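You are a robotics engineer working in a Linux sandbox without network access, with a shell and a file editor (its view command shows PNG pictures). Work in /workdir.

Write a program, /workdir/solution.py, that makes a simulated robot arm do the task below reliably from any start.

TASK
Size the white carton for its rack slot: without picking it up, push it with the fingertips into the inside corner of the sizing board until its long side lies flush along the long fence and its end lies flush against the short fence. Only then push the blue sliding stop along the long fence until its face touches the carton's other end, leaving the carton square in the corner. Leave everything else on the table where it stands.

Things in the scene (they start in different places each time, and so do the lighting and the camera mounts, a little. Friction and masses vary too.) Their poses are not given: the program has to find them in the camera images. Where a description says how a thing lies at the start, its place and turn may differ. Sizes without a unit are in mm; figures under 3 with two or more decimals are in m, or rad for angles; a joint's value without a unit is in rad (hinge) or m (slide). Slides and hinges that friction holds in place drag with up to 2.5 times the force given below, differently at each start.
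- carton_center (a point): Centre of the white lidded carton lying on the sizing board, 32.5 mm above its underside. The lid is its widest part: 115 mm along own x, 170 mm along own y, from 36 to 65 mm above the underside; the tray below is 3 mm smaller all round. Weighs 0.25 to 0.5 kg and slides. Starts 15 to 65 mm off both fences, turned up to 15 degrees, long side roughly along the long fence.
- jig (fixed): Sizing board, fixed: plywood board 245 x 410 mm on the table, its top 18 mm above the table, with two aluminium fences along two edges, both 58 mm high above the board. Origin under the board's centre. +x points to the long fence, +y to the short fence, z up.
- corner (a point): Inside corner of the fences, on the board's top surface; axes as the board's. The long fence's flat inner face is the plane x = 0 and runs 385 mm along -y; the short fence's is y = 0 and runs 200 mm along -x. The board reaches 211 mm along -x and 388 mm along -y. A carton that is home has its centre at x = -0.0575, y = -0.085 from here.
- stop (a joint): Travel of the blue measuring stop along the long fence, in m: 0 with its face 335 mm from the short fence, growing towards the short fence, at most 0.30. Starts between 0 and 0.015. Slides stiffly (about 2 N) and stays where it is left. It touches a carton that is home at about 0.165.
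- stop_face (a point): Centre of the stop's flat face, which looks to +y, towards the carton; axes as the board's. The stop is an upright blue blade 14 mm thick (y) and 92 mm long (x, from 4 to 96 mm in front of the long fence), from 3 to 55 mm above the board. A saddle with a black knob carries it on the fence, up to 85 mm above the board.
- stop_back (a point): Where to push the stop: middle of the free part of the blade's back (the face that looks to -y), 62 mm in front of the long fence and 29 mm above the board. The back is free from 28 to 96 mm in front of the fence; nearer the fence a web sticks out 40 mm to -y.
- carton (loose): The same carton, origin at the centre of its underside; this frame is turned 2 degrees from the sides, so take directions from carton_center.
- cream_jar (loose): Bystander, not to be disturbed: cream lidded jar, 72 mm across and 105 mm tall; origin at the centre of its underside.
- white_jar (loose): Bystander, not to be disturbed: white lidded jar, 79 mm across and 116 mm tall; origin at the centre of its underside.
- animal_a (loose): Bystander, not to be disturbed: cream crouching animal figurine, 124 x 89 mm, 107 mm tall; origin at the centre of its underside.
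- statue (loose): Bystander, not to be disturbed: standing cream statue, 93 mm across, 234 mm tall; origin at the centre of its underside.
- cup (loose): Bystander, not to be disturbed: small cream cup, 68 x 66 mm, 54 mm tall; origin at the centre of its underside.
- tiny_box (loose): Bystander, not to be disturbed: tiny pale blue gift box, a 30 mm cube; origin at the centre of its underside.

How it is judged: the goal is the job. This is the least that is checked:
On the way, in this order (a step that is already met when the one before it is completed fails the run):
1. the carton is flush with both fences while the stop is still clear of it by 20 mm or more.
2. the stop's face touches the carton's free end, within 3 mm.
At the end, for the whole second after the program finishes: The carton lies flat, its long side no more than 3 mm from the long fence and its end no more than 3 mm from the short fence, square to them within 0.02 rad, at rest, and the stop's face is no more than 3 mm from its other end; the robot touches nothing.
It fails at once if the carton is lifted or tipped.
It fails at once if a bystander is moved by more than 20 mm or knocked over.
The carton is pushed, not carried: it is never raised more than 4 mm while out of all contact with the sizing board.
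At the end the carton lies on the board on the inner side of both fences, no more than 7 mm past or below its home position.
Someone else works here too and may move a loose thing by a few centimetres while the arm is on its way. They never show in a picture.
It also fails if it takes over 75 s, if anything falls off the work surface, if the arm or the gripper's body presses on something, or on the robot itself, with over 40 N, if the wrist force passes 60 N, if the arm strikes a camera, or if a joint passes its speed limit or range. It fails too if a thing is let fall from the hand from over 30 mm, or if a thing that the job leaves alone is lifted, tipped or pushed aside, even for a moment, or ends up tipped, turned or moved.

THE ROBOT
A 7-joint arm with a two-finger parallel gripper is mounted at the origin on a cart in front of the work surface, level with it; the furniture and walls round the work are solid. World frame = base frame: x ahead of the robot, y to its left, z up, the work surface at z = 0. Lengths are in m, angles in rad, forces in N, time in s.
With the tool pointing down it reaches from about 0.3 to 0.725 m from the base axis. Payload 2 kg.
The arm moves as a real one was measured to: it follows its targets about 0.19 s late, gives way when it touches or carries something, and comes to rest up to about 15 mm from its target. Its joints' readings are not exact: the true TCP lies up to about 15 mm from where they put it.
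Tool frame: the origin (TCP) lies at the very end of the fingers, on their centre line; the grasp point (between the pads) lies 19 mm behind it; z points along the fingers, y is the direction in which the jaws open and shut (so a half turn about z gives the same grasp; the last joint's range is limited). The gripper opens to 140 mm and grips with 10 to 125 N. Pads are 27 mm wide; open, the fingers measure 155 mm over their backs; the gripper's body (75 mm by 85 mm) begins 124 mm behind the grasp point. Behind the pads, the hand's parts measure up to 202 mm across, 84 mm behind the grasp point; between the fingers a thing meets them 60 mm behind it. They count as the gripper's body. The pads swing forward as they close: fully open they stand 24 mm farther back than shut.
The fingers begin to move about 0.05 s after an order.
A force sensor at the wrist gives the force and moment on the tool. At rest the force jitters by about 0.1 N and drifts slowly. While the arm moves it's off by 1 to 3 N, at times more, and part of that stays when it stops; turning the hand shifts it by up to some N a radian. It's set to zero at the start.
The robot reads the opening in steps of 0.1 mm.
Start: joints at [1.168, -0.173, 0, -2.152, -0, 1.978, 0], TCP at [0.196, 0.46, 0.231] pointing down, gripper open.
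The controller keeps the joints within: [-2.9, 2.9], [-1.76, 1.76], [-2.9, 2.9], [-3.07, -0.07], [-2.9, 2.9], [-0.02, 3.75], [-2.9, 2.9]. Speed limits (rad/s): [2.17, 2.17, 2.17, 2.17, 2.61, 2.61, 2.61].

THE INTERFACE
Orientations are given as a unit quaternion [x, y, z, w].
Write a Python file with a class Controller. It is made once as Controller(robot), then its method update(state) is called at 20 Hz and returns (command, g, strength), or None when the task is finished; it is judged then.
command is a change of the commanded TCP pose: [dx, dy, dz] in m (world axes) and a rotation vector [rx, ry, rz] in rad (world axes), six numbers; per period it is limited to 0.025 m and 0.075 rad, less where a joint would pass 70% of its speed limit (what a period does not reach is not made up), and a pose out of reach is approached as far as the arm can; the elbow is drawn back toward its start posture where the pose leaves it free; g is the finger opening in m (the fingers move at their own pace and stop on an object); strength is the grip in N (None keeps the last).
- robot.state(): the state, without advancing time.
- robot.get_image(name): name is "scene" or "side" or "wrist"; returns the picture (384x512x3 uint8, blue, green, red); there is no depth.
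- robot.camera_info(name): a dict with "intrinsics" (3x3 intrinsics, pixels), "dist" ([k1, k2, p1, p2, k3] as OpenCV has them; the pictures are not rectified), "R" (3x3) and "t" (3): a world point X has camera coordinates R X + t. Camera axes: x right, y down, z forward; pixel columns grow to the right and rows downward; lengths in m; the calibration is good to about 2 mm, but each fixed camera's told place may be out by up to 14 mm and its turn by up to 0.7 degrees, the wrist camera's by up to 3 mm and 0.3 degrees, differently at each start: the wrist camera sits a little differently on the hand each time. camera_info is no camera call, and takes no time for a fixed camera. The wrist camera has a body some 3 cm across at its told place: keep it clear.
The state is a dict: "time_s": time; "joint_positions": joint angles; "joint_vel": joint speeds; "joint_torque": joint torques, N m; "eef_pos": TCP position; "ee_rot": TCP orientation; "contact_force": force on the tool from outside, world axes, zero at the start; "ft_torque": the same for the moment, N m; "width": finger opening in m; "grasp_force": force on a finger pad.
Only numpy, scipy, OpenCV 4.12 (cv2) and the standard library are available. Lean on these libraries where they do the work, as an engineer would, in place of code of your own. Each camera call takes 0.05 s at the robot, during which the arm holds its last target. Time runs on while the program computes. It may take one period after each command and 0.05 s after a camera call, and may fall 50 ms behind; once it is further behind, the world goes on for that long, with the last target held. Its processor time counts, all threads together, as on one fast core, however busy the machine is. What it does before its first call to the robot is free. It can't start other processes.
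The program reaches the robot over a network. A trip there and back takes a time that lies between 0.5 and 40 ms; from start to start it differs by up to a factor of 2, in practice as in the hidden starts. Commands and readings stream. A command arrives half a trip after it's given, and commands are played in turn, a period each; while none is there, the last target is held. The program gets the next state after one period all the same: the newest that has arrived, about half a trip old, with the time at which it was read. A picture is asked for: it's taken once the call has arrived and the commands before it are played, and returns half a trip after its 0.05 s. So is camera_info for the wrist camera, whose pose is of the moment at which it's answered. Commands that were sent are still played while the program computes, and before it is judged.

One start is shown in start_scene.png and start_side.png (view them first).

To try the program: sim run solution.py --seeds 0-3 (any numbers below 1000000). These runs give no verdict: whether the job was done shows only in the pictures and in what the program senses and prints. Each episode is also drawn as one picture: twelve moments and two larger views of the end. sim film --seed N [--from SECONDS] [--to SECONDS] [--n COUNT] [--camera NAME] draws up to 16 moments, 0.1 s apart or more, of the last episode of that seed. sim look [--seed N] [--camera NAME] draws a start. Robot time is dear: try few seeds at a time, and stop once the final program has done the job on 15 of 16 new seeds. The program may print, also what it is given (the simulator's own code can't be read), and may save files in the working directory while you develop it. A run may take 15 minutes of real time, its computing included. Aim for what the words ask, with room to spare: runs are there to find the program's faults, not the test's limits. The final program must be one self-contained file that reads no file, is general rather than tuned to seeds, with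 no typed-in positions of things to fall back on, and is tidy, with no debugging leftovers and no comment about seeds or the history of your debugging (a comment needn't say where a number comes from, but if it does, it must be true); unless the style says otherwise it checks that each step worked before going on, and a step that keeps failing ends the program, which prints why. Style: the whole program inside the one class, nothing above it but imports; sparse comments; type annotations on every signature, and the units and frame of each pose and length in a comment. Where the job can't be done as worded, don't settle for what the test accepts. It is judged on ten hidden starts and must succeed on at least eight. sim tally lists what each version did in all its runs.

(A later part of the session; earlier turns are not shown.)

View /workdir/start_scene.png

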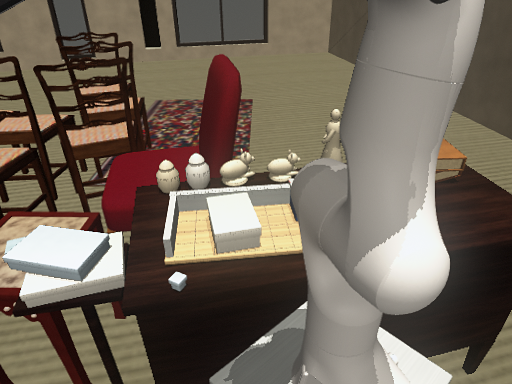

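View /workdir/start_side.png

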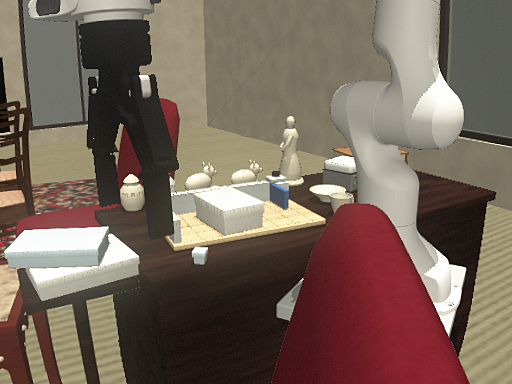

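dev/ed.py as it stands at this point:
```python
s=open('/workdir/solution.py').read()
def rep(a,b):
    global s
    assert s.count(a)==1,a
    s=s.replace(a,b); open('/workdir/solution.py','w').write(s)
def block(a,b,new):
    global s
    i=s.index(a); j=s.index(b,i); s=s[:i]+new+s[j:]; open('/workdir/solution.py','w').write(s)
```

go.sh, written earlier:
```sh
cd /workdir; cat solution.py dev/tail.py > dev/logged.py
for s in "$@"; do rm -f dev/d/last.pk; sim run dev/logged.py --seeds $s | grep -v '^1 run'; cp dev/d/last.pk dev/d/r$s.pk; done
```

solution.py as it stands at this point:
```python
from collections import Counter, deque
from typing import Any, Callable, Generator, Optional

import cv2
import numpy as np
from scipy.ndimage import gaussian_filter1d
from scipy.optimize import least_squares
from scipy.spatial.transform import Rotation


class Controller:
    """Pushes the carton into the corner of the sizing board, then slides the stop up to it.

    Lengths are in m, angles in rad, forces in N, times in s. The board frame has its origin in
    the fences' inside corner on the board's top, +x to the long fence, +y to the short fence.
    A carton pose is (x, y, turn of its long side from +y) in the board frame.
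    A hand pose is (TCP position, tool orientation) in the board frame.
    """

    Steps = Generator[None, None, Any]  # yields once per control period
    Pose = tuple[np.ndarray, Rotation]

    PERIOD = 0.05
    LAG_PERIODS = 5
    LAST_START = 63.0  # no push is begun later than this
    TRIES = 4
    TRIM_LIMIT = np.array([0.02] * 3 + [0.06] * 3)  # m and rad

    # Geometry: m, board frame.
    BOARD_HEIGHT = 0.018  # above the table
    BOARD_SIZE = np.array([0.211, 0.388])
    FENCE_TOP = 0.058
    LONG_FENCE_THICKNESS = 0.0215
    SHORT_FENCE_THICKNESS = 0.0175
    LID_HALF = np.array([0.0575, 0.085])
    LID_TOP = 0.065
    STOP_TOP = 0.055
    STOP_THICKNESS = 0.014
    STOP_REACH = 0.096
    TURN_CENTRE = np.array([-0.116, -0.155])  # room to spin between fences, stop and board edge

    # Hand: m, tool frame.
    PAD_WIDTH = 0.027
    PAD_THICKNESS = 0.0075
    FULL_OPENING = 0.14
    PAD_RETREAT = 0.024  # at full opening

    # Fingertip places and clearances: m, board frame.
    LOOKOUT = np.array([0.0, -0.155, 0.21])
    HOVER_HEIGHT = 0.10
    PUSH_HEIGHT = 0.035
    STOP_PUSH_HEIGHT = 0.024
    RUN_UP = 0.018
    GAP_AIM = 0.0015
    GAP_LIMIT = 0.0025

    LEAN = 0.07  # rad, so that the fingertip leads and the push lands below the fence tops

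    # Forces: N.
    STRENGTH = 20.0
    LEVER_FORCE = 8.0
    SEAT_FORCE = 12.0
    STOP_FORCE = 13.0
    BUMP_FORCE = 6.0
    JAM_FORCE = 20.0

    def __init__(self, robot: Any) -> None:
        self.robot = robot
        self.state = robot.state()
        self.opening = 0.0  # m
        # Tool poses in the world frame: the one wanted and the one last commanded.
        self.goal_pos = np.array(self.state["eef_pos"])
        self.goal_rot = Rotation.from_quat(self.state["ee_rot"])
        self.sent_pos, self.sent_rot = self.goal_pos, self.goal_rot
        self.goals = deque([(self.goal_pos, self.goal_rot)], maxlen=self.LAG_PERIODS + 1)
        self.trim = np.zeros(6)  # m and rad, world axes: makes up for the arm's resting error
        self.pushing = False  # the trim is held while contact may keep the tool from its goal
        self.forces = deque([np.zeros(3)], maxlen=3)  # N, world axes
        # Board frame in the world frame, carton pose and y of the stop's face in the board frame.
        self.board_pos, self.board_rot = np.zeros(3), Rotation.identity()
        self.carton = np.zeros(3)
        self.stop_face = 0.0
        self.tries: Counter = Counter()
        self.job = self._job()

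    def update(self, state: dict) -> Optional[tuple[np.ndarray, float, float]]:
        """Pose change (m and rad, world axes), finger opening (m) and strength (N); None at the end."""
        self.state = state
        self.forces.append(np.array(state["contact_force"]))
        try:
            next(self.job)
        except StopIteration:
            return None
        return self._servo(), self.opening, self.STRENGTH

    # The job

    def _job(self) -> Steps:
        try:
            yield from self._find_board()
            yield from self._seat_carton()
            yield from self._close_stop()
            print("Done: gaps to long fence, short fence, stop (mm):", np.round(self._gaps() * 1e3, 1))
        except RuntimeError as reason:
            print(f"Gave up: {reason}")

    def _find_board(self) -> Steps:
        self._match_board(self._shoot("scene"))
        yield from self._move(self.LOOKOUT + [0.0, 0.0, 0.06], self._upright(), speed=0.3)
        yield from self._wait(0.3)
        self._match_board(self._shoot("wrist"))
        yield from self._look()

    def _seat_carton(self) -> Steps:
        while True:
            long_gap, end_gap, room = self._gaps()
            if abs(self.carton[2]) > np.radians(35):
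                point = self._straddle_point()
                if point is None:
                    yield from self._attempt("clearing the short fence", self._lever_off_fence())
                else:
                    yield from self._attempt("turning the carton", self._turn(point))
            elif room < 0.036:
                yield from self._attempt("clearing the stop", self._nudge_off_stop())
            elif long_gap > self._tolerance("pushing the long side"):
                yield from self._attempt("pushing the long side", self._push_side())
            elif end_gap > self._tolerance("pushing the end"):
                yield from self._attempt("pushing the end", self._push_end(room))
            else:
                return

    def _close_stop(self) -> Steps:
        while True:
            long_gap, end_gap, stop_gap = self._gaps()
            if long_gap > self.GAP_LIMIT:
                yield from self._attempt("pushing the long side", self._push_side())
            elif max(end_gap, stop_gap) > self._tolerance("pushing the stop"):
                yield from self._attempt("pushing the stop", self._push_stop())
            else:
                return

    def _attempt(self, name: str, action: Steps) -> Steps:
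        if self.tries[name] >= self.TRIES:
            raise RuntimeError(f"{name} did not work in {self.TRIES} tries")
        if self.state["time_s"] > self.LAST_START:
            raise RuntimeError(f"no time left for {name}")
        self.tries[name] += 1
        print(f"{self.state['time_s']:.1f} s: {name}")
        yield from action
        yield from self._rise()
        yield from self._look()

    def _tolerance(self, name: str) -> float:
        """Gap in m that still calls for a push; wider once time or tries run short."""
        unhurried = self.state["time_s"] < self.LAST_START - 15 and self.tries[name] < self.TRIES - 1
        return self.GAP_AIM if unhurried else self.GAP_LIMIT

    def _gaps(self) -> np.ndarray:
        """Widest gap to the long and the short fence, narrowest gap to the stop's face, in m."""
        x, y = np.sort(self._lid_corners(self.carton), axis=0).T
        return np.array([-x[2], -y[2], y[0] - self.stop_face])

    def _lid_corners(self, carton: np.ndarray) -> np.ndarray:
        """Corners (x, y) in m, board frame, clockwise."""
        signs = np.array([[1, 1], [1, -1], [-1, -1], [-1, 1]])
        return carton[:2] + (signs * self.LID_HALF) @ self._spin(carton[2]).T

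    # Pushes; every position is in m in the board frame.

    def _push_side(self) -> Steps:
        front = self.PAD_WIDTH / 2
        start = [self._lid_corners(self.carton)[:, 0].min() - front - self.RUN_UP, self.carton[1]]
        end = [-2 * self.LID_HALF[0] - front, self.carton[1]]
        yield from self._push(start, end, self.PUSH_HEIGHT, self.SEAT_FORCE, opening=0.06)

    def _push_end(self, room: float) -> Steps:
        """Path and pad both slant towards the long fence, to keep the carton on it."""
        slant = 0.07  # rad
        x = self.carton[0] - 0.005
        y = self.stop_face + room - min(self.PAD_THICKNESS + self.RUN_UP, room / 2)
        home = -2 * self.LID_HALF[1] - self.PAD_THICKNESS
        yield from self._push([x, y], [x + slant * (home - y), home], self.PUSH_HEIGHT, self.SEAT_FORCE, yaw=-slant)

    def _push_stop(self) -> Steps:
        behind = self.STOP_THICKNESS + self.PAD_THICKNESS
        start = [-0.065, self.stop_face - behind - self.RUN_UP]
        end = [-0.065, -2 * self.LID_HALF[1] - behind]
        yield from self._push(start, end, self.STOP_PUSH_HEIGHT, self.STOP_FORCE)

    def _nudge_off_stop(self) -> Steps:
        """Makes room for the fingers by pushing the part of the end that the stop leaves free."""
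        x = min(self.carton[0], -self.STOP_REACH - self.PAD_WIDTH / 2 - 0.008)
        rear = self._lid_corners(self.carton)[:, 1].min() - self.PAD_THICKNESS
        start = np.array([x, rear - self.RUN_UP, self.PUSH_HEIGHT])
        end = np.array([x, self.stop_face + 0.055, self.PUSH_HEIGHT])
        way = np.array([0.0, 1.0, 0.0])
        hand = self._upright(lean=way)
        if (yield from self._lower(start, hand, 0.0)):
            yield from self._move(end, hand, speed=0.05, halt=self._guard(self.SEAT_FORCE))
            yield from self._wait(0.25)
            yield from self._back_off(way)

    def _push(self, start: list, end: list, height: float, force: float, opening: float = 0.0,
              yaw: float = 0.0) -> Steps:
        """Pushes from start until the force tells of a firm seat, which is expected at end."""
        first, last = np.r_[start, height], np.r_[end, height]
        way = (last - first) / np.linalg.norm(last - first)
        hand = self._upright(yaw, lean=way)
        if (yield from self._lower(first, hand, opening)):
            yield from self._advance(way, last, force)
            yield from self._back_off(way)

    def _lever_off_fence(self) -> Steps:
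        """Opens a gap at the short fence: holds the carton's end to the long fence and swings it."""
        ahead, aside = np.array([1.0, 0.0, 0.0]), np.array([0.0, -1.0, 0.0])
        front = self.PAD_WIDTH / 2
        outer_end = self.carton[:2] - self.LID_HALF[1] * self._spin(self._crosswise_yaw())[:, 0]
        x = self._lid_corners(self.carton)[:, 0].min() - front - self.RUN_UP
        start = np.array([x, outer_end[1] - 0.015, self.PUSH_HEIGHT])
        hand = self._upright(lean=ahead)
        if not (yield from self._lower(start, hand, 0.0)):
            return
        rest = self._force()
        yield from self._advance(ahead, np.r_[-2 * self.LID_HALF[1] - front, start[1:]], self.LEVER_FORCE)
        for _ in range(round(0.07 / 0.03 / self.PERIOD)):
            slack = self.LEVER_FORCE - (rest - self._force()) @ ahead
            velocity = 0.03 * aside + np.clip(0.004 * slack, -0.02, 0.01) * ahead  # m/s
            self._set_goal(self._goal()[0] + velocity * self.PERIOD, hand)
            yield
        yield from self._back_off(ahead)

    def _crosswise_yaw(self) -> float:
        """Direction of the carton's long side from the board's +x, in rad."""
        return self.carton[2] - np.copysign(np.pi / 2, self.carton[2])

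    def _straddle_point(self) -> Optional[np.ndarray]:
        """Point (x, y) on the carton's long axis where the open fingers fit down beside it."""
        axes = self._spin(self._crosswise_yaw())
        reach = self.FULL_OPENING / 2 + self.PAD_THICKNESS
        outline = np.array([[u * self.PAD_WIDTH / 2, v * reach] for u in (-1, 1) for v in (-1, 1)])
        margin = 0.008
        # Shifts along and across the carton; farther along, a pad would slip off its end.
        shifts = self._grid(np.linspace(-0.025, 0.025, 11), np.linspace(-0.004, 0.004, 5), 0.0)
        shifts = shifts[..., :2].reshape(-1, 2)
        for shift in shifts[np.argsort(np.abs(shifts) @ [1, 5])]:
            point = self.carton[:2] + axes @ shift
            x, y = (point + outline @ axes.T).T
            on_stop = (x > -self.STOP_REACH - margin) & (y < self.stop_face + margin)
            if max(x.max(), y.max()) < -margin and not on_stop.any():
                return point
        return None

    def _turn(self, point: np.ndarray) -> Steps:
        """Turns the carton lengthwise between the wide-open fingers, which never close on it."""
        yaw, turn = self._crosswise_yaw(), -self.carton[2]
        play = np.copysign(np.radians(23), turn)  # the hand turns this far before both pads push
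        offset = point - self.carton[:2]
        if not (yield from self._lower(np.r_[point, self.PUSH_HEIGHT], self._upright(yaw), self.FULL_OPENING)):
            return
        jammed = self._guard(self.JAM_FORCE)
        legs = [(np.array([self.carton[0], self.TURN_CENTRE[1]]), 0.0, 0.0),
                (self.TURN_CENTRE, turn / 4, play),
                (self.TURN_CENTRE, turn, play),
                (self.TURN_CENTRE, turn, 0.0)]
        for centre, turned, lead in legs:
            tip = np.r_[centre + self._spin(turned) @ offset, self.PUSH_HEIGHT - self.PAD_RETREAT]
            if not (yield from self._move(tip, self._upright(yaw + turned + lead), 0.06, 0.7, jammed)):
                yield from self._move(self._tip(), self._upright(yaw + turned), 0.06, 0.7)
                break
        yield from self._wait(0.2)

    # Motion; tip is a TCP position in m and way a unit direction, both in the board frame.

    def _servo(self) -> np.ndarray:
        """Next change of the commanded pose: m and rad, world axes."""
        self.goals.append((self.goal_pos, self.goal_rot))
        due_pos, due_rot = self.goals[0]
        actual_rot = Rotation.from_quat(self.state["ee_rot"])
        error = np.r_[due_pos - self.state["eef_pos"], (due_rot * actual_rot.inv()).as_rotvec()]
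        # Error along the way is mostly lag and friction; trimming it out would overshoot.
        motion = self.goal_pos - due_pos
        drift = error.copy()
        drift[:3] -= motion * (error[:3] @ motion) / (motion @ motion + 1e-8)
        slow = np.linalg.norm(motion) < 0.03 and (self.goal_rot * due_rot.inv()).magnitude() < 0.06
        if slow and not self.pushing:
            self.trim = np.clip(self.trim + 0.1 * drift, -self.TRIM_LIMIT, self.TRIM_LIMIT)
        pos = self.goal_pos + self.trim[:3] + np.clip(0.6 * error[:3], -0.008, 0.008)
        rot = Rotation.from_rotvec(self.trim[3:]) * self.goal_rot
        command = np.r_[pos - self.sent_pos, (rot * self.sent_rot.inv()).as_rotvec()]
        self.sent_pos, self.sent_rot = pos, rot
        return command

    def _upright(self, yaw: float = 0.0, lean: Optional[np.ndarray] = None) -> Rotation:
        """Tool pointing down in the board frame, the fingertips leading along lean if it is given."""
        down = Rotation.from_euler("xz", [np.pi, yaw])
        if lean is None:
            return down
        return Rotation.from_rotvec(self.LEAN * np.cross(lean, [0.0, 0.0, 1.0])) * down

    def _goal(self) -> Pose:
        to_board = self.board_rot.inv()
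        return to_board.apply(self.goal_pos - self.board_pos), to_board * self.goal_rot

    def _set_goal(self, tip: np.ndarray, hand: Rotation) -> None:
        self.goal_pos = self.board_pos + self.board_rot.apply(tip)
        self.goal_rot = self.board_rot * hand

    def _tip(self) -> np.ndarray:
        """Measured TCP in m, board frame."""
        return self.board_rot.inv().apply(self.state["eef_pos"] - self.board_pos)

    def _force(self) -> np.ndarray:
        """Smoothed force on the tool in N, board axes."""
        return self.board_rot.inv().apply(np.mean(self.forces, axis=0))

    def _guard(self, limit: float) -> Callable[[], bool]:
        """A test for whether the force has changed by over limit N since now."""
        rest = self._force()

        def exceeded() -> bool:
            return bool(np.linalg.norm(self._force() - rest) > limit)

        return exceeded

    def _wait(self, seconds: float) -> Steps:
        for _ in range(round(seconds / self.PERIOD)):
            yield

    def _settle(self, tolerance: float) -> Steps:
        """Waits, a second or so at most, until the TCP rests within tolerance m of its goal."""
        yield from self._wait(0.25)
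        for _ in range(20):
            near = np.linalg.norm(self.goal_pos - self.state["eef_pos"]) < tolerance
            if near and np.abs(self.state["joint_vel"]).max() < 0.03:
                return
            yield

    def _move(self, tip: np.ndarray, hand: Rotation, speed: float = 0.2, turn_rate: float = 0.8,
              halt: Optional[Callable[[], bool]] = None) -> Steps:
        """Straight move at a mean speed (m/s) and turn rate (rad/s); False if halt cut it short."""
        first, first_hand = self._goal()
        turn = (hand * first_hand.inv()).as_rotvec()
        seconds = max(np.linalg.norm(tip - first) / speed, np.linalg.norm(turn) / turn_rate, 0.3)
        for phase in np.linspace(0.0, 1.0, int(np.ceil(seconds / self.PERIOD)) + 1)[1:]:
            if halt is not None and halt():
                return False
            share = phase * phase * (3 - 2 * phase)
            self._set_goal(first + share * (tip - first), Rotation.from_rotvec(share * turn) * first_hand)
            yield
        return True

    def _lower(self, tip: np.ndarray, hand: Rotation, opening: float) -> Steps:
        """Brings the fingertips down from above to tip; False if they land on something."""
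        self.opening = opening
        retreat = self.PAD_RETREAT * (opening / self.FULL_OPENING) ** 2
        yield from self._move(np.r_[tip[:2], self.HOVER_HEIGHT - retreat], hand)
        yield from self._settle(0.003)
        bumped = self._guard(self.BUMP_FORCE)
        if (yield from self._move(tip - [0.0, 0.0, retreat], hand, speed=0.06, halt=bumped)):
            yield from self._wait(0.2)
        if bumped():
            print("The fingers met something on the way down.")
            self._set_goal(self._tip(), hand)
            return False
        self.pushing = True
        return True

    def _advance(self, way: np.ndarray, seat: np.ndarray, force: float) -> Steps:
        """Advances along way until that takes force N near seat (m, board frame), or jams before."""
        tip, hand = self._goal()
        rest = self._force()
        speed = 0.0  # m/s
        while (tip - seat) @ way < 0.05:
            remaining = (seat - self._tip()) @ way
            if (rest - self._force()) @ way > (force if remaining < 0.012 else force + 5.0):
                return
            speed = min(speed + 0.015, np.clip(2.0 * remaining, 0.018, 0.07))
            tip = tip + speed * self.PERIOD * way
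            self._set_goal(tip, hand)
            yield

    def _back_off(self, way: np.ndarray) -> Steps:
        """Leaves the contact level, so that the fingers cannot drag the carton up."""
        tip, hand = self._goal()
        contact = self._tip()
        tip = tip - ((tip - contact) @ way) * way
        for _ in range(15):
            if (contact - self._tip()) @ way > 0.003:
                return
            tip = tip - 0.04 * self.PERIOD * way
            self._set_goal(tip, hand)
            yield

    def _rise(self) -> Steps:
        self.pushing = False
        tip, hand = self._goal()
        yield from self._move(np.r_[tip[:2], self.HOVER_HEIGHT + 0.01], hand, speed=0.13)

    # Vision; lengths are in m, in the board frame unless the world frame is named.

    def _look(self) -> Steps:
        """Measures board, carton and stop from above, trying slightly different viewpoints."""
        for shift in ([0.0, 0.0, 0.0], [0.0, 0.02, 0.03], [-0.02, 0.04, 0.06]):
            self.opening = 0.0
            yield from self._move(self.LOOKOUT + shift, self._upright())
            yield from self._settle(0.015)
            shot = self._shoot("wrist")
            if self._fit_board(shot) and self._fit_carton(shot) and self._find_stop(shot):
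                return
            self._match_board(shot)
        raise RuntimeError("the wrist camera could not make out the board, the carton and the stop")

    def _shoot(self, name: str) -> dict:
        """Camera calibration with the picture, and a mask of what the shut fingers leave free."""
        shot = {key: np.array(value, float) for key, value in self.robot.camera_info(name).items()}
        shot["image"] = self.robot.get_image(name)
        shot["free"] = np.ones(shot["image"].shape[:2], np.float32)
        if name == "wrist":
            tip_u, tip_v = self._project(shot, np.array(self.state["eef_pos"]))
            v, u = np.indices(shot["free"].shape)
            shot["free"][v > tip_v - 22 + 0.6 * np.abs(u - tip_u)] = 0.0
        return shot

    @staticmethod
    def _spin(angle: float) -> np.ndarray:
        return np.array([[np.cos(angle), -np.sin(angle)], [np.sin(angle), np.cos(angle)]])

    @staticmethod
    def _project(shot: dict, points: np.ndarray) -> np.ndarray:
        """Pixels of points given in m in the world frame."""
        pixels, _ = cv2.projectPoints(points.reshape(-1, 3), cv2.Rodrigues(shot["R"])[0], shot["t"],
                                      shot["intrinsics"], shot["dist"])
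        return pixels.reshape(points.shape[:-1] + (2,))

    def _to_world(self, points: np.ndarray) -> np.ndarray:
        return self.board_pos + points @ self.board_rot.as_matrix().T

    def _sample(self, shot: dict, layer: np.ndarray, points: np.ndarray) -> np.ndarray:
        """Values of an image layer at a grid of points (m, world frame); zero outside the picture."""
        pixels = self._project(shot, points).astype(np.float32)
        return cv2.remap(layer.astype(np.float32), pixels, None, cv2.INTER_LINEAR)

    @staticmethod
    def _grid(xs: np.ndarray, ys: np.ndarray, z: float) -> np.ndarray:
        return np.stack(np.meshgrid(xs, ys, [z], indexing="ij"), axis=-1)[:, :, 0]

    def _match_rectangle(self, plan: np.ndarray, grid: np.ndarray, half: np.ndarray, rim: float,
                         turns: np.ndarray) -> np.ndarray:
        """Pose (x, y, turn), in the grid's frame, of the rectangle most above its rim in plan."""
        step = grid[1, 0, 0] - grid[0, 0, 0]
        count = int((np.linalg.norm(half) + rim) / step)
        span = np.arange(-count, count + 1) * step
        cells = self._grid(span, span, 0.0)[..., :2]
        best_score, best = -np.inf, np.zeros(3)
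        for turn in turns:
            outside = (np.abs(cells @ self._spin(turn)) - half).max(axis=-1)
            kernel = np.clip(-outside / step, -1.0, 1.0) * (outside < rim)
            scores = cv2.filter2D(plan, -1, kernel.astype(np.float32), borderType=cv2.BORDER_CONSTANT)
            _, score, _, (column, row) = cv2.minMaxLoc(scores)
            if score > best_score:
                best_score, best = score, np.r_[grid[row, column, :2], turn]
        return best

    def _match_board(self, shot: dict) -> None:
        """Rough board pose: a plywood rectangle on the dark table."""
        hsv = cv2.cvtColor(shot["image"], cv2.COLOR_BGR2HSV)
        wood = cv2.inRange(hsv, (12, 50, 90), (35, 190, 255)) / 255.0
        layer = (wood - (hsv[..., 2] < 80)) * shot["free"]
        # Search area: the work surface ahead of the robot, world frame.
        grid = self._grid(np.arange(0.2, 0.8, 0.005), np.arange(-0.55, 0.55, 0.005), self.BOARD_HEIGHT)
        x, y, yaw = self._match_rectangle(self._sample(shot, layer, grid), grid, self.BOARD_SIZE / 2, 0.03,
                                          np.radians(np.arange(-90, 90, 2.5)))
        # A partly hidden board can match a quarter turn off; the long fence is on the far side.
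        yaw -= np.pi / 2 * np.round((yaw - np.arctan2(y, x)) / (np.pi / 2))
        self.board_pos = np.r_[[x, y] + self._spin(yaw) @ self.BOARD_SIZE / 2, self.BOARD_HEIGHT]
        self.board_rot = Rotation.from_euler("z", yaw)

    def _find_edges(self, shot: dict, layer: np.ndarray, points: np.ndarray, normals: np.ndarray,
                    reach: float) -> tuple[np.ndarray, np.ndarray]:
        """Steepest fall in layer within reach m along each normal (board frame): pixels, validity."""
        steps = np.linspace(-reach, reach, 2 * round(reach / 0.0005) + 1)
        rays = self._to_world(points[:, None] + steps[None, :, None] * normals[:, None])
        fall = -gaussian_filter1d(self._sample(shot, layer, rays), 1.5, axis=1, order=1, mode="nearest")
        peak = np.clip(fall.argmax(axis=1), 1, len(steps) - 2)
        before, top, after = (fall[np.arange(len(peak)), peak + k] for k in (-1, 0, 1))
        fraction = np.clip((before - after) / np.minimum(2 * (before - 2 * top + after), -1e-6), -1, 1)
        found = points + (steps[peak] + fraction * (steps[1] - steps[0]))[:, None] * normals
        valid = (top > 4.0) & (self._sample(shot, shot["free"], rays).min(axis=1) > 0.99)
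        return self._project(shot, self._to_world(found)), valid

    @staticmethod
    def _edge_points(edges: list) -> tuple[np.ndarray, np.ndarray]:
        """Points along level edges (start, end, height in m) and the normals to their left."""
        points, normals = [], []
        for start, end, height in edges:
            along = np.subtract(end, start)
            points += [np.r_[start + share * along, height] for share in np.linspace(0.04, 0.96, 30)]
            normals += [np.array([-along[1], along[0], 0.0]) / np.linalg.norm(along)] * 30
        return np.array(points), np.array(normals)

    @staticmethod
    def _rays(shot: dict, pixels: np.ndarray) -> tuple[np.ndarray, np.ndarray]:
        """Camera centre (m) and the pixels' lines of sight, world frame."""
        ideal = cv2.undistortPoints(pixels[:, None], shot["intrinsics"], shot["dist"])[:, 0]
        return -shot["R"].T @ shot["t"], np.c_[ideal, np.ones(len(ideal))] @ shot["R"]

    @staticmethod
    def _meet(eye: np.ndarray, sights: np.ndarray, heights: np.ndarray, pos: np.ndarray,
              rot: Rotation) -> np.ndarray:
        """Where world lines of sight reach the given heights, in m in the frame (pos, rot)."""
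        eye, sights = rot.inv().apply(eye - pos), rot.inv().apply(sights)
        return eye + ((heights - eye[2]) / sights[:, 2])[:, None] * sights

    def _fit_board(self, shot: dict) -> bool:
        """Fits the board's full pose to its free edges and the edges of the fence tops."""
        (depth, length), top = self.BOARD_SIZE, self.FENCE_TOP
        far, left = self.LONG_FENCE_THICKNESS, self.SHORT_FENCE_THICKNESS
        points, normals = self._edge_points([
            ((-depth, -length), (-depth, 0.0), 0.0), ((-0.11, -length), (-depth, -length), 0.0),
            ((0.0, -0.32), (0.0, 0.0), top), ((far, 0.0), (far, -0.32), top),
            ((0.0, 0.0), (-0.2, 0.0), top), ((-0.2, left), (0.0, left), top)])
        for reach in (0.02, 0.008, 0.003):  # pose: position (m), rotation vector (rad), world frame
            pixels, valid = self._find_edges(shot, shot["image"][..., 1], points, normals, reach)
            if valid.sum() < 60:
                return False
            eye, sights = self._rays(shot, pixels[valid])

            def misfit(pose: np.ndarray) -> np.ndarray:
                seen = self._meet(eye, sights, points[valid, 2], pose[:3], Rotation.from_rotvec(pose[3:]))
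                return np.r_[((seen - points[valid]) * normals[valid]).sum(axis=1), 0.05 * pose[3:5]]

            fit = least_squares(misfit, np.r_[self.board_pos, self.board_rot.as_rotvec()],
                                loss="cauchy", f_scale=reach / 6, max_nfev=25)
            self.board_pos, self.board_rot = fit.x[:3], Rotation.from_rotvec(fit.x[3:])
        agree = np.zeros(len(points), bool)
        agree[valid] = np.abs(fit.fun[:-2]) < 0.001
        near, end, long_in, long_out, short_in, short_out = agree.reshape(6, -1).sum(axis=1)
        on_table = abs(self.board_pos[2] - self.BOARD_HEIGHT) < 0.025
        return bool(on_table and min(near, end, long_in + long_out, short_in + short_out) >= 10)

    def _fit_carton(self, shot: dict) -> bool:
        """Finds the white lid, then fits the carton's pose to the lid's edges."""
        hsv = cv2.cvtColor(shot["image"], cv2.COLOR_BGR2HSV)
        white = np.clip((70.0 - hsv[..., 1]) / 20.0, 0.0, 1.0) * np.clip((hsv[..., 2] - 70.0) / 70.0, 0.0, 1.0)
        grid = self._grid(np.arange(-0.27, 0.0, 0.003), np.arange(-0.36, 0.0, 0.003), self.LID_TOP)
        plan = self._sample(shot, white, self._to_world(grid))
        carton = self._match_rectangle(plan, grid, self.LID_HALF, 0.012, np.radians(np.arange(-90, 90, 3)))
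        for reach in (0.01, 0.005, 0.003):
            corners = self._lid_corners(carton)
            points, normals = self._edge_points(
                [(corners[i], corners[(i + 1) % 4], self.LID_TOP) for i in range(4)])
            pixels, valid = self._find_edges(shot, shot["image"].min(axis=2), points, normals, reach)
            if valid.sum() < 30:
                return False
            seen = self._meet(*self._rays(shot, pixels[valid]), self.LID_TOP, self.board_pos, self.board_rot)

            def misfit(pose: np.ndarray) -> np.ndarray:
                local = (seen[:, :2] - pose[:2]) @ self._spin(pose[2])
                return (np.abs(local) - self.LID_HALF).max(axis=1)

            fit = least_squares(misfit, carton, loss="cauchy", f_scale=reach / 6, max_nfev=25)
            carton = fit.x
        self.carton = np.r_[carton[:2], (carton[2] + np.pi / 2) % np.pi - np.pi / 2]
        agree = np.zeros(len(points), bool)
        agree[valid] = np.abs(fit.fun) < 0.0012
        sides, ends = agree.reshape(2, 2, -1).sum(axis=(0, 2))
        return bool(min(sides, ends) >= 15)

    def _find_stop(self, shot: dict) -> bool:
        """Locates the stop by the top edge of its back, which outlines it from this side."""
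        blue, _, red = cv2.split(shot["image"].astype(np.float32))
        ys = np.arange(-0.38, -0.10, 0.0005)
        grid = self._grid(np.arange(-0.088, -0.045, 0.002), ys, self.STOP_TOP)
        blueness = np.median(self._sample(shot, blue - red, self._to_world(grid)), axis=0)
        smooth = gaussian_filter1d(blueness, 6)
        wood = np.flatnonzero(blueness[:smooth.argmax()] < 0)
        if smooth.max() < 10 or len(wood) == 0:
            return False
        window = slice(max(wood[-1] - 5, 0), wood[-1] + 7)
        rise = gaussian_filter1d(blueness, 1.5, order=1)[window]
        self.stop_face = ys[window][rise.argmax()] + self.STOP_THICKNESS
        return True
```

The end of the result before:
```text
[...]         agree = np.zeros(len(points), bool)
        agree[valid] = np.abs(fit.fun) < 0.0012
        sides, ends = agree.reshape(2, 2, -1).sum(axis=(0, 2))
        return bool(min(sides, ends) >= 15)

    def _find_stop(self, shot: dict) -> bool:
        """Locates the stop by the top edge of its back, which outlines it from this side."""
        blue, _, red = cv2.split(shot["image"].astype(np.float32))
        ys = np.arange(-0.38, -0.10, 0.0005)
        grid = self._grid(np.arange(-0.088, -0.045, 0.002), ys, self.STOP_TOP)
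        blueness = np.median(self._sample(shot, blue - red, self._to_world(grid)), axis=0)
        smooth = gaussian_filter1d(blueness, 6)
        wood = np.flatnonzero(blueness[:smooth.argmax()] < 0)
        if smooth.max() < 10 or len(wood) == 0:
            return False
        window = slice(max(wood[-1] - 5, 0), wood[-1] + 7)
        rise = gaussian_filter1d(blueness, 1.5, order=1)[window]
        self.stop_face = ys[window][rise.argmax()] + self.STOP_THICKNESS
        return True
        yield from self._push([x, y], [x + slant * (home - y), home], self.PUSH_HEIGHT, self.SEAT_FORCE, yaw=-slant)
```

```bash
cd /workdir; cat > dev/e8.py <<'E'
from ed import *
rep("""        yield from self._push([x, y], [x + slant * (home - y), home], self.PUSH_HEIGHT, self.SEAT_FORCE, yaw=-slant)""",
"""        end = [x + slant * (home - y), home]
        yield from self._push([x, y], end, self.PUSH_HEIGHT, self.SEAT_FORCE, yaw=-slant)""")
rep("""        for _ in range(round(0.07 / 0.03 / self.PERIOD)):
""","""        swing, speed = 0.07, 0.03  # m, m/s
        for _ in range(round(swing / speed / self.PERIOD)):
""")
rep("velocity = 0.03 * aside","velocity = speed * aside")
rep("Point (x, y) on the carton's long axis where the open fingers fit down beside it.","Point (x, y) near the carton's centre where the open fingers fit down on both sides.")
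rep("(self.TURN_CENTRE, turn, 0.0)]\n","(self.TURN_CENTRE, turn, 0.0)]  # carton's centre (m), its turn so far, the hand's lead (rad)\n")
rep("of the rectangle most above its rim in plan.","of the rectangle that best outshines its rim in plan.")
E
python3 dev/e8.py; sim run solution.py --seeds 300-307
```

```text
seed 300: ran (34.84 s, 0.57 s of it while the program computed)
  peaks (forces smoothed over 0.04 s; joint_speed as a share of its limit): {'wrist_N': 15.06, 'joint_speed': 0.52}
  printed:
    4.8 s: pushing the long side
    14.1 s: pushing the end
    22.5 s: pushing the stop
    Done: gaps to long fence, short fence, stop (mm): [ 0.8  0.7 -0.2]
seed 301: ran (33.83 s, 0.56 s of it while the program computed)
  peaks (forces smoothed over 0.04 s; joint_speed as a share of its limit): {'wrist_N': 16.41, 'joint_speed': 0.5}
  printed:
    4.6 s: pushing the long side
    12.8 s: pushing the end
    21.2 s: pushing the stop
    Done: gaps to long fence, short fence, stop (mm): [0.5 1.  0. ]
seed 302: ran (42.78 s, 0.63 s of it while the program computed)
  peaks (forces smoothed over 0.04 s; joint_speed as a share of its limit): {'wrist_N': 15.49, 'joint_speed': 0.57}
  printed:
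    4.8 s: clearing the stop
    12.7 s: pushing the long side
    21.1 s: pushing the end
    30.2 s: pushing the stop
    Done: gaps to long fence, short fence, stop (mm): [0.  0.  0.5]
seed 303: ran (34.8 s, 0.57 s of it while the program computed)
  peaks (forces smoothed over 0.04 s; joint_speed as a share of its limit): {'wrist_N': 15.34, 'joint_speed': 0.56}
  printed:
    4.8 s: pushing the long side
    14.1 s: pushing the end
    22.2 s: pushing the stop
    Done: gaps to long fence, short fence, stop (mm): [0.4 0.6 0.4]
seed 304: ran (34.94 s, 0.57 s of it while the program computed)
  peaks (forces smoothed over 0.04 s; joint_speed as a share of its limit): {'wrist_N': 15.68, 'joint_speed': 0.52}
  printed:
    4.8 s: pushing the long side
    13.9 s: pushing the end
    22.3 s: pushing the stop
    Done: gaps to long fence, short fence, stop (mm): [0.4 0.8 0.2]
seed 305: ran (34.48 s, 0.56 s of it while the program computed)
  peaks (forces smoothed over 0.04 s; joint_speed as a share of its limit): {'wrist_N': 16.06, 'joint_speed': 0.51}
  printed:
    4.8 s: pushing the long side
    13.8 s: pushing the end
    22.1 s: pushing the stop
    Done: gaps to long fence, short fence, stop (mm): [ 0.5  1.2 -0.2]
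seed 306: ran (44.74 s, 0.66 s of it while the program computed)
  peaks (forces smoothed over 0.04 s; joint_speed as a share of its limit): {'wrist_N': 15.16, 'joint_speed': 0.55}
  printed:
    4.7 s: turning the carton
    14.8 s: pushing the long side
    23.6 s: pushing the end
    32.2 s: pushing the stop
    Done: gaps to long fence, short fence, stop (mm): [0.6 1.  0. ]
seed 307: ran (35.01 s, 0.58 s of it while the program computed)
  peaks (forces smoothed over 0.04 s; joint_speed as a share of its limit): {'wrist_N': 14.94, 'joint_speed': 0.54}
  printed:
    4.6 s: pushing the long side
    13.8 s: pushing the end
    22.5 s: pushing the stop
    Done: gaps to long fence, short fence, stop (mm): [ 0.5  0.8 -0.3]
seed 300 drawn, picture: /workdir/pics/film_24_300.png
seed 301 drawn, picture: /workdir/pics/film_24_301.png
seed 302 drawn, picture: /workdir/pics/film_24_302.png
seed 303 drawn, picture: /workdir/pics/film_24_303.png
seed 304 drawn, picture: /workdir/pics/film_24_304.png
seed 305 drawn, picture: /workdir/pics/film_24_305.png
seed 306 drawn, picture: /workdir/pics/film_24_306.png
seed 307 drawn, picture: /workdir/pics/film_24_307.png
8 run
```

```bash
cd /workdir; sim run solution.py --seeds 308-315
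```

View /workdir/pics/film_24_306.png

```text
seed 308: ran (34.9 s, 0.58 s of it while the program computed)
  peaks (forces smoothed over 0.04 s; joint_speed as a share of its limit): {'wrist_N': 15.61, 'joint_speed': 0.55}
  printed:
    4.8 s: pushing the long side
    13.7 s: pushing the end
    22.3 s: pushing the stop
    Done: gaps to long fence, short fence, stop (mm): [ 0.6  1.2 -0.2]
seed 309: ran (33.79 s, 0.57 s of it while the program computed)
  peaks (forces smoothed over 0.04 s; joint_speed as a share of its limit): {'wrist_N': 15.43, 'joint_speed': 0.52}
  printed:
    4.7 s: pushing the long side
    12.7 s: pushing the end
    21.4 s: pushing the stop
    Done: gaps to long fence, short fence, stop (mm): [0.3 0.1 0.4]
seed 310: ran (34.67 s, 0.61 s of it while the program computed)
  peaks (forces smoothed over 0.04 s; joint_speed as a share of its limit): {'wrist_N': 15.6, 'joint_speed': 0.54}
  printed:
    4.8 s: pushing the long side
    13.4 s: pushing the end
    22.0 s: pushing the stop
    Done: gaps to long fence, short fence, stop (mm): [ 0.1  0.7 -0.7]
seed 311: ran (35.6 s, 0.62 s of it while the program computed)
  peaks (forces smoothed over 0.04 s; joint_speed as a share of its limit): {'wrist_N': 15.38, 'joint_speed': 0.57}
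  printed:
    4.8 s: pushing the long side
    14.7 s: pushing the end
    23.1 s: pushing the stop
    Done: gaps to long fence, short fence, stop (mm): [0.2 1.  0. ]
seed 312: ran (33.82 s, 0.59 s of it while the program computed)
  peaks (forces smoothed over 0.04 s; joint_speed as a share of its limit): {'wrist_N': 16.4, 'joint_speed': 0.48}
  printed:
    4.7 s: pushing the long side
    13.4 s: pushing the end
    21.8 s: pushing the stop
    Done: gaps to long fence, short fence, stop (mm): [-0.1  0.6 -0.1]
seed 313: ran (34.71 s, 0.61 s of it while the program computed)
  peaks (forces smoothed over 0.04 s; joint_speed as a share of its limit): {'wrist_N': 16.13, 'joint_speed': 0.54}
  printed:
    4.9 s: pushing the long side
    13.7 s: pushing the end
    21.9 s: pushing the stop
    Done: gaps to long fence, short fence, stop (mm): [0.3 0.6 0.4]
seed 314: ran (35.68 s, 0.62 s of it while the program computed)
  peaks (forces smoothed over 0.04 s; joint_speed as a share of its limit): {'wrist_N': 15.63, 'joint_speed': 0.56}
  printed:
    4.8 s: pushing the long side
    13.8 s: pushing the end
    23.2 s: pushing the stop
    Done: gaps to long fence, short fence, stop (mm): [ 0.6  1.3 -0.3]
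seed 315: ran (49.36 s, 0.81 s of it while the program computed)
  peaks (forces smoothed over 0.04 s; joint_speed as a share of its limit): {'wrist_N': 16.25, 'joint_speed': 0.53}
  printed:
    4.7 s: pushing the long side
    13.2 s: pushing the long side
    21.2 s: pushing the long side
    28.9 s: pushing the end
    37.0 s: pushing the stop
    Done: gaps to long fence, short fence, stop (mm): [-0.1 -0.1  0.1]
seed 308 drawn, picture: /workdir/pics/film_32_308.png
seed 309 drawn, picture: /workdir/pics/film_32_309.png
seed 310 drawn, picture: /workdir/pics/film_32_310.png
seed 311 drawn, picture: /workdir/pics/film_32_311.png
seed 312 drawn, picture: /workdir/pics/film_32_312.png
seed 313 drawn, picture: /workdir/pics/film_32_313.png
seed 314 drawn, picture: /workdir/pics/film_32_314.png
seed 315 drawn, picture: /workdir/pics/film_32_315.png
8 run
```

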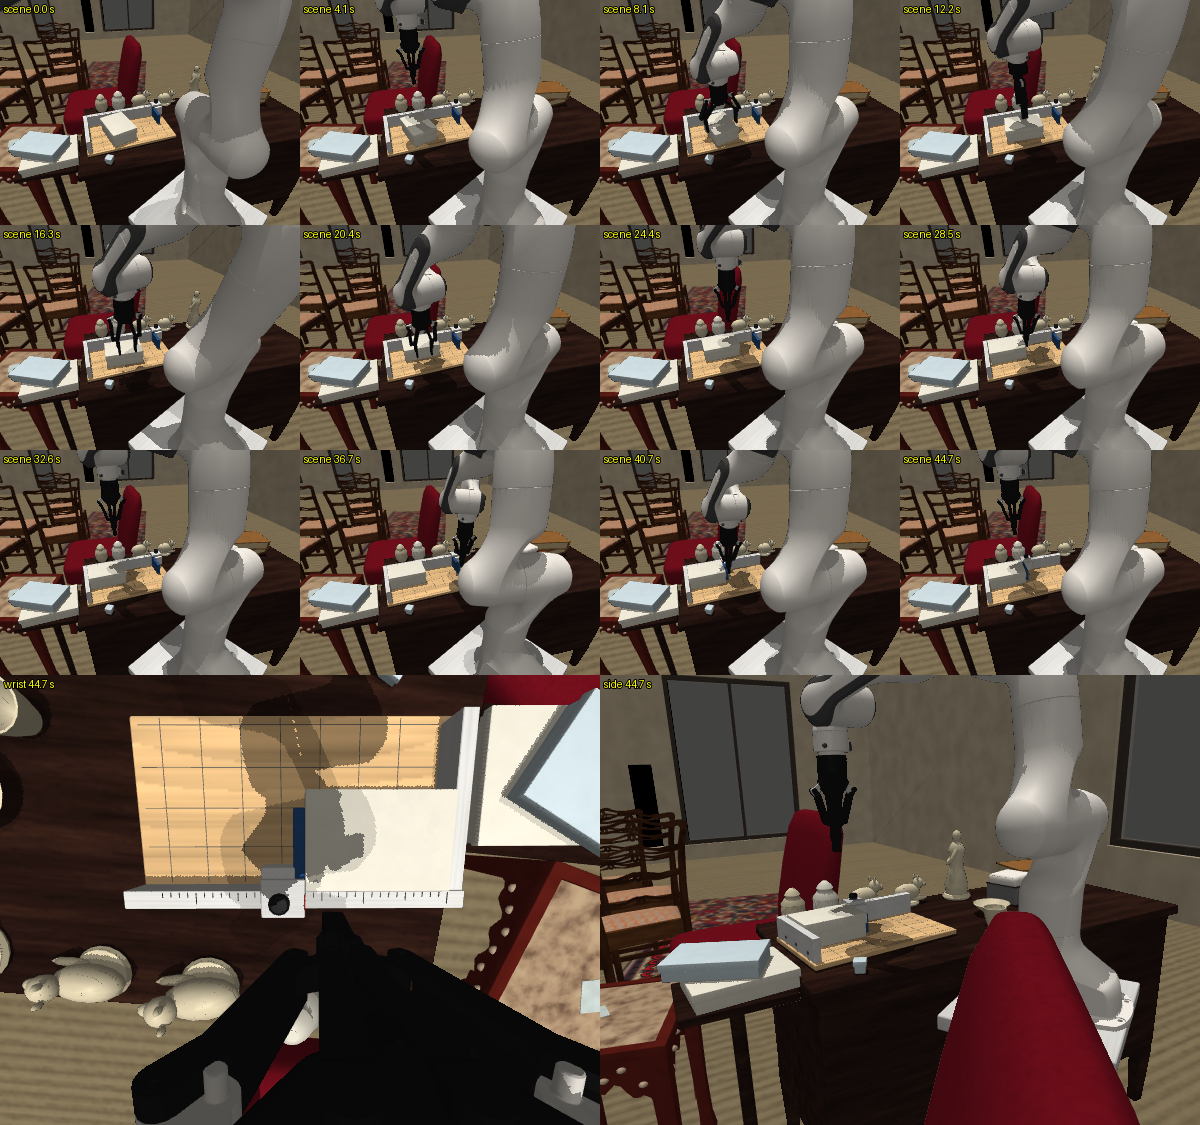

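```bash
cd /workdir; python3 -c "
import cv2,numpy as np,glob
A=[];B=[]
for s in range(300,316):
    i=cv2.imread(glob.glob(f'pics/film_*_{s}.png')[0])
    A.append(cv2.putText(i[690:940,110:510].copy(),str(s),(5,20),0,.7,(0,255,0),2))
    a=i[60:190,60:220];b=i[510:640,960:1120]
    B.append(cv2.putText(cv2.resize(np.hstack([a,b]),None,fx=1.25,fy=1.25),str(s),(5,20),0,.6,(0,255,0),2))
g=lambda X:np.vstack([np.hstack(X[4*i:4*i+4]) for i in range(4)])
cv2.imwrite('m1.png',np.vstack([g(A),g(B)]))"; bash dev/go.sh 315
```

View /workdir/m1.png

```text
seed 315: ran (49.36 s, 0.81 s of it while the program computed)
  peaks (forces smoothed over 0.04 s; joint_speed as a share of its limit): {'wrist_N': 16.25, 'joint_speed': 0.53}
  printed:
       look t=4.7 n=3 board [621.3 -38.   19.7] [ -0.9  -1.2 -26.6] carton [-107.4 -125.4    6.5] gaps [ 59.8  47.4 113.1]
    4.7 s: pushing the long side
       contact z 32.6..34.5 (first 34.5) Fz 2.6..8.7 slideF 5.2 seat err -3.1
       seat tip [-131.6 -125.6   32.8] goal [-111.7 -125.4   30.6] F [-13.7  -1.6   8.1]
       look t=13.2 n=4 board [621.8 -37.8  20.3] [ -0.8  -1.2 -26.6] carton [ -58.9 -132.5   -1.1] gaps [  3.   48.6 110.9]
    13.2 s: pushing the long side
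       contact z 33.1..34.0 (first 33.7) Fz 0.8..9.6 slideF 7.8 seat err -3.2
       seat tip [-131.7 -132.4   33.5] goal [-111.  -132.5   30.6] F [-14.2  -1.6   8.9]
       look t=21.2 n=5 board [621.6 -37.5  20. ] [ -0.8  -1.2 -26.5] carton [ -58.5 -132.9   -0.8] gaps [  2.2  48.7 110.8]
    21.2 s: pushing the long side
       contact z 33.0..33.9 (first 33.9) Fz 2.4..8.5 slideF 7.8 seat err -2.9
       seat tip [-131.4 -131.7   33.4] goal [-110.7 -132.9   30.6] F [-13.9  -1.2   8.4]
       look t=28.9 n=6 board [621.7 -37.4  19.8] [ -0.8  -1.2 -26.5] carton [ -58.2 -133.    -0.7] gaps [  1.7  48.7 110.8]
    28.9 s: pushing the end
       contact z 37.6..38.2 (first 37.6) Fz -0.2..3.6 slideF 3.8 seat err 1.8
       seat tip [ -60.9 -175.6   38.2] goal [ -56.7 -152.6   35. ] F [ -4.3 -13.6   3.2]
       look t=37.0 n=7 board [621.6 -37.5  20.1] [ -0.8  -1.2 -26.5] carton [-57.3 -84.9   0. ] gaps [ -0.2  -0.1 159.6]
    37.0 s: pushing the stop
       contact z 22.2..23.9 (first 22.2) Fz -0.7..4.4 slideF 4.6 seat err 1.2
       seat tip [ -62.2 -190.3   23.9] goal [ -65.  -167.6   24. ] F [ -2.3 -14.2   2.6]
       look t=47.9 n=8 board [621.8 -38.   21. ] [ -0.6  -1.3 -26.6] carton [-57.4 -84.8   0. ] gaps [-0.1 -0.1  0.1]
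    Done: gaps to long fence, short fence, stop (mm): [-0.1 -0.1  0.1]
seed 315 drawn, picture: /workdir/pics/film_33_315.png
```

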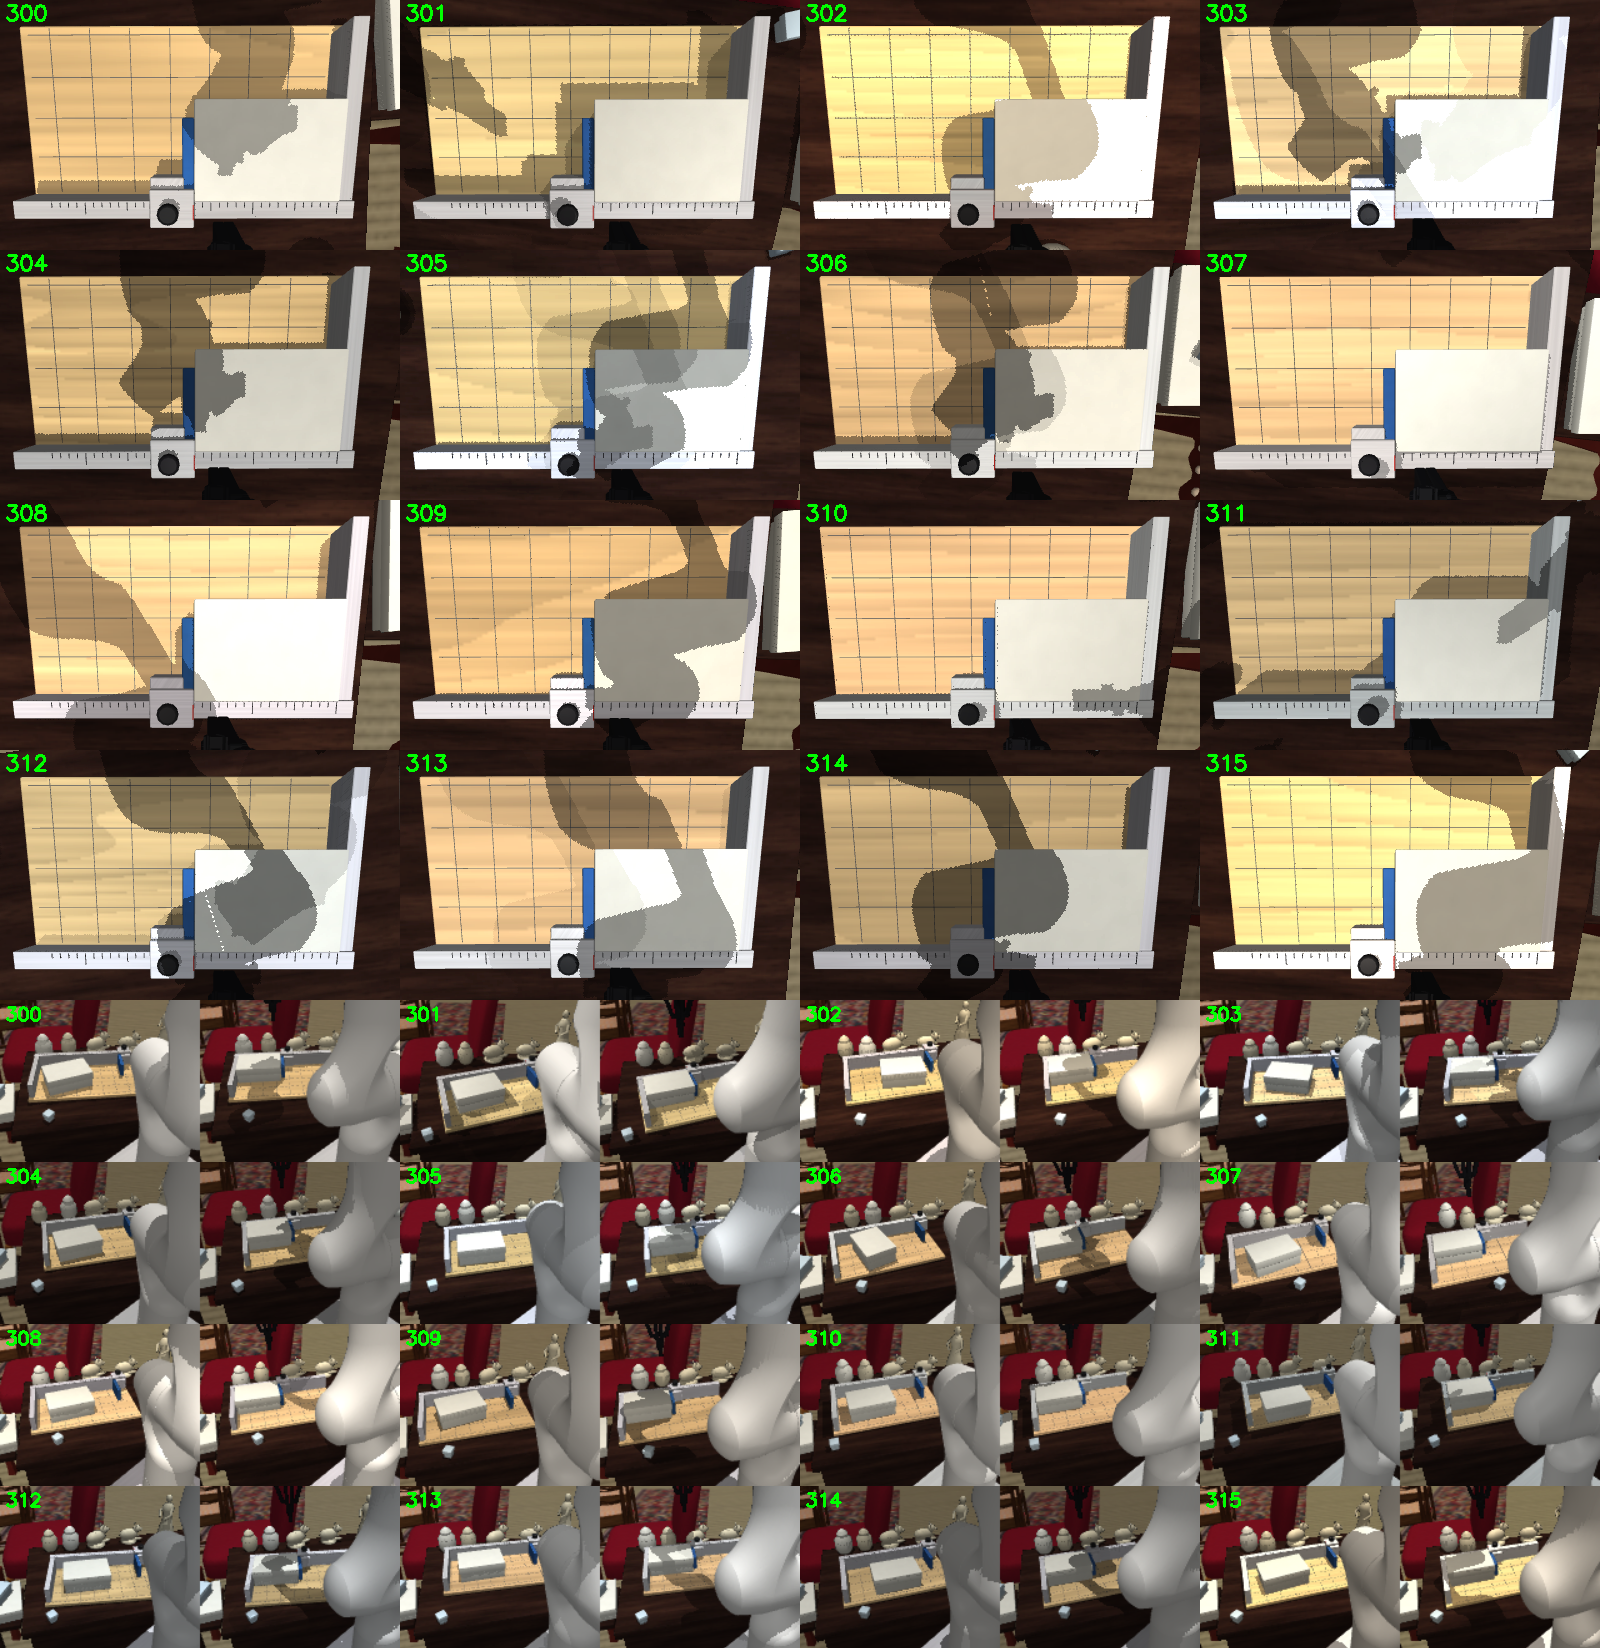

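```bash
cd /workdir; sim run solution.py --seeds 92; sim tally; grep -n -i -E "dbg|seed|open\(" solution.py; python3 -m pyflakes solution.py 2>&1 | head -3
```

```text
seed 92: ran (55.78 s, 0.72 s of it while the program computed)
  peaks (forces smoothed over 0.04 s; joint_speed as a share of its limit): {'wrist_N': 16.56, 'joint_speed': 0.58}
  printed:
    5.0 s: clearing the short fence
    15.2 s: turning the carton
    26.0 s: pushing the long side
    35.0 s: pushing the end
    43.3 s: pushing the stop
    Done: gaps to long fence, short fence, stop (mm): [0.1 0.4 0.1]
seed 92 drawn, picture: /workdir/pics/film_34_92.png
1 run
version 1, dev/p0.py: 1 runs, on seeds 4; peak wrist force 0 N, highest fall 0 mm, largest shift of a thing to be left alone 0 mm
version 2, dev/p1.py: 4 runs, on seeds 4,6,9,25; peak wrist force 1 N, highest fall 0 mm, largest shift of a thing to be left alone 0 mm
version 3, dev/logged.py: 1 runs, on seeds 1; peak wrist force 15 N, highest fall 0 mm, largest shift of a thing to be left alone 0 mm
version 4, dev/logged.py: 1 runs, on seeds 4; peak wrist force 14 N, highest fall 0 mm, largest shift of a thing to be left alone 0 mm
version 5, dev/logged.py: 2 runs, on seeds 6,84; peak wrist force 12 N, highest fall 0 mm, largest shift of a thing to be left alone 0 mm
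version 6, dev/logged.py: 2 runs, on seeds 39,92; peak wrist force 17 N, highest fall 0 mm, largest shift of a thing to be left alone 0 mm
version 7, dev/moved.py: 1 runs, on seeds 25; peak wrist force 27 N, highest fall 0 mm, largest shift of a thing to be left alone 0 mm
version 8, dev/logged.py: 4 runs, on seeds 200-203; peak wrist force 16 N, highest fall 0 mm, largest shift of a thing to be left alone 0 mm
version 9, solution.py as it stands: 17 runs, on seeds 92,300-315; peak wrist force 17 N, highest fall 0 mm, largest shift of a thing to be left alone 0 mm
version 10, dev/logged.py: 1 runs, on seeds 315; peak wrist force 16 N, highest fall 0 mm, largest shift of a thing to be left alone 0 mm
```

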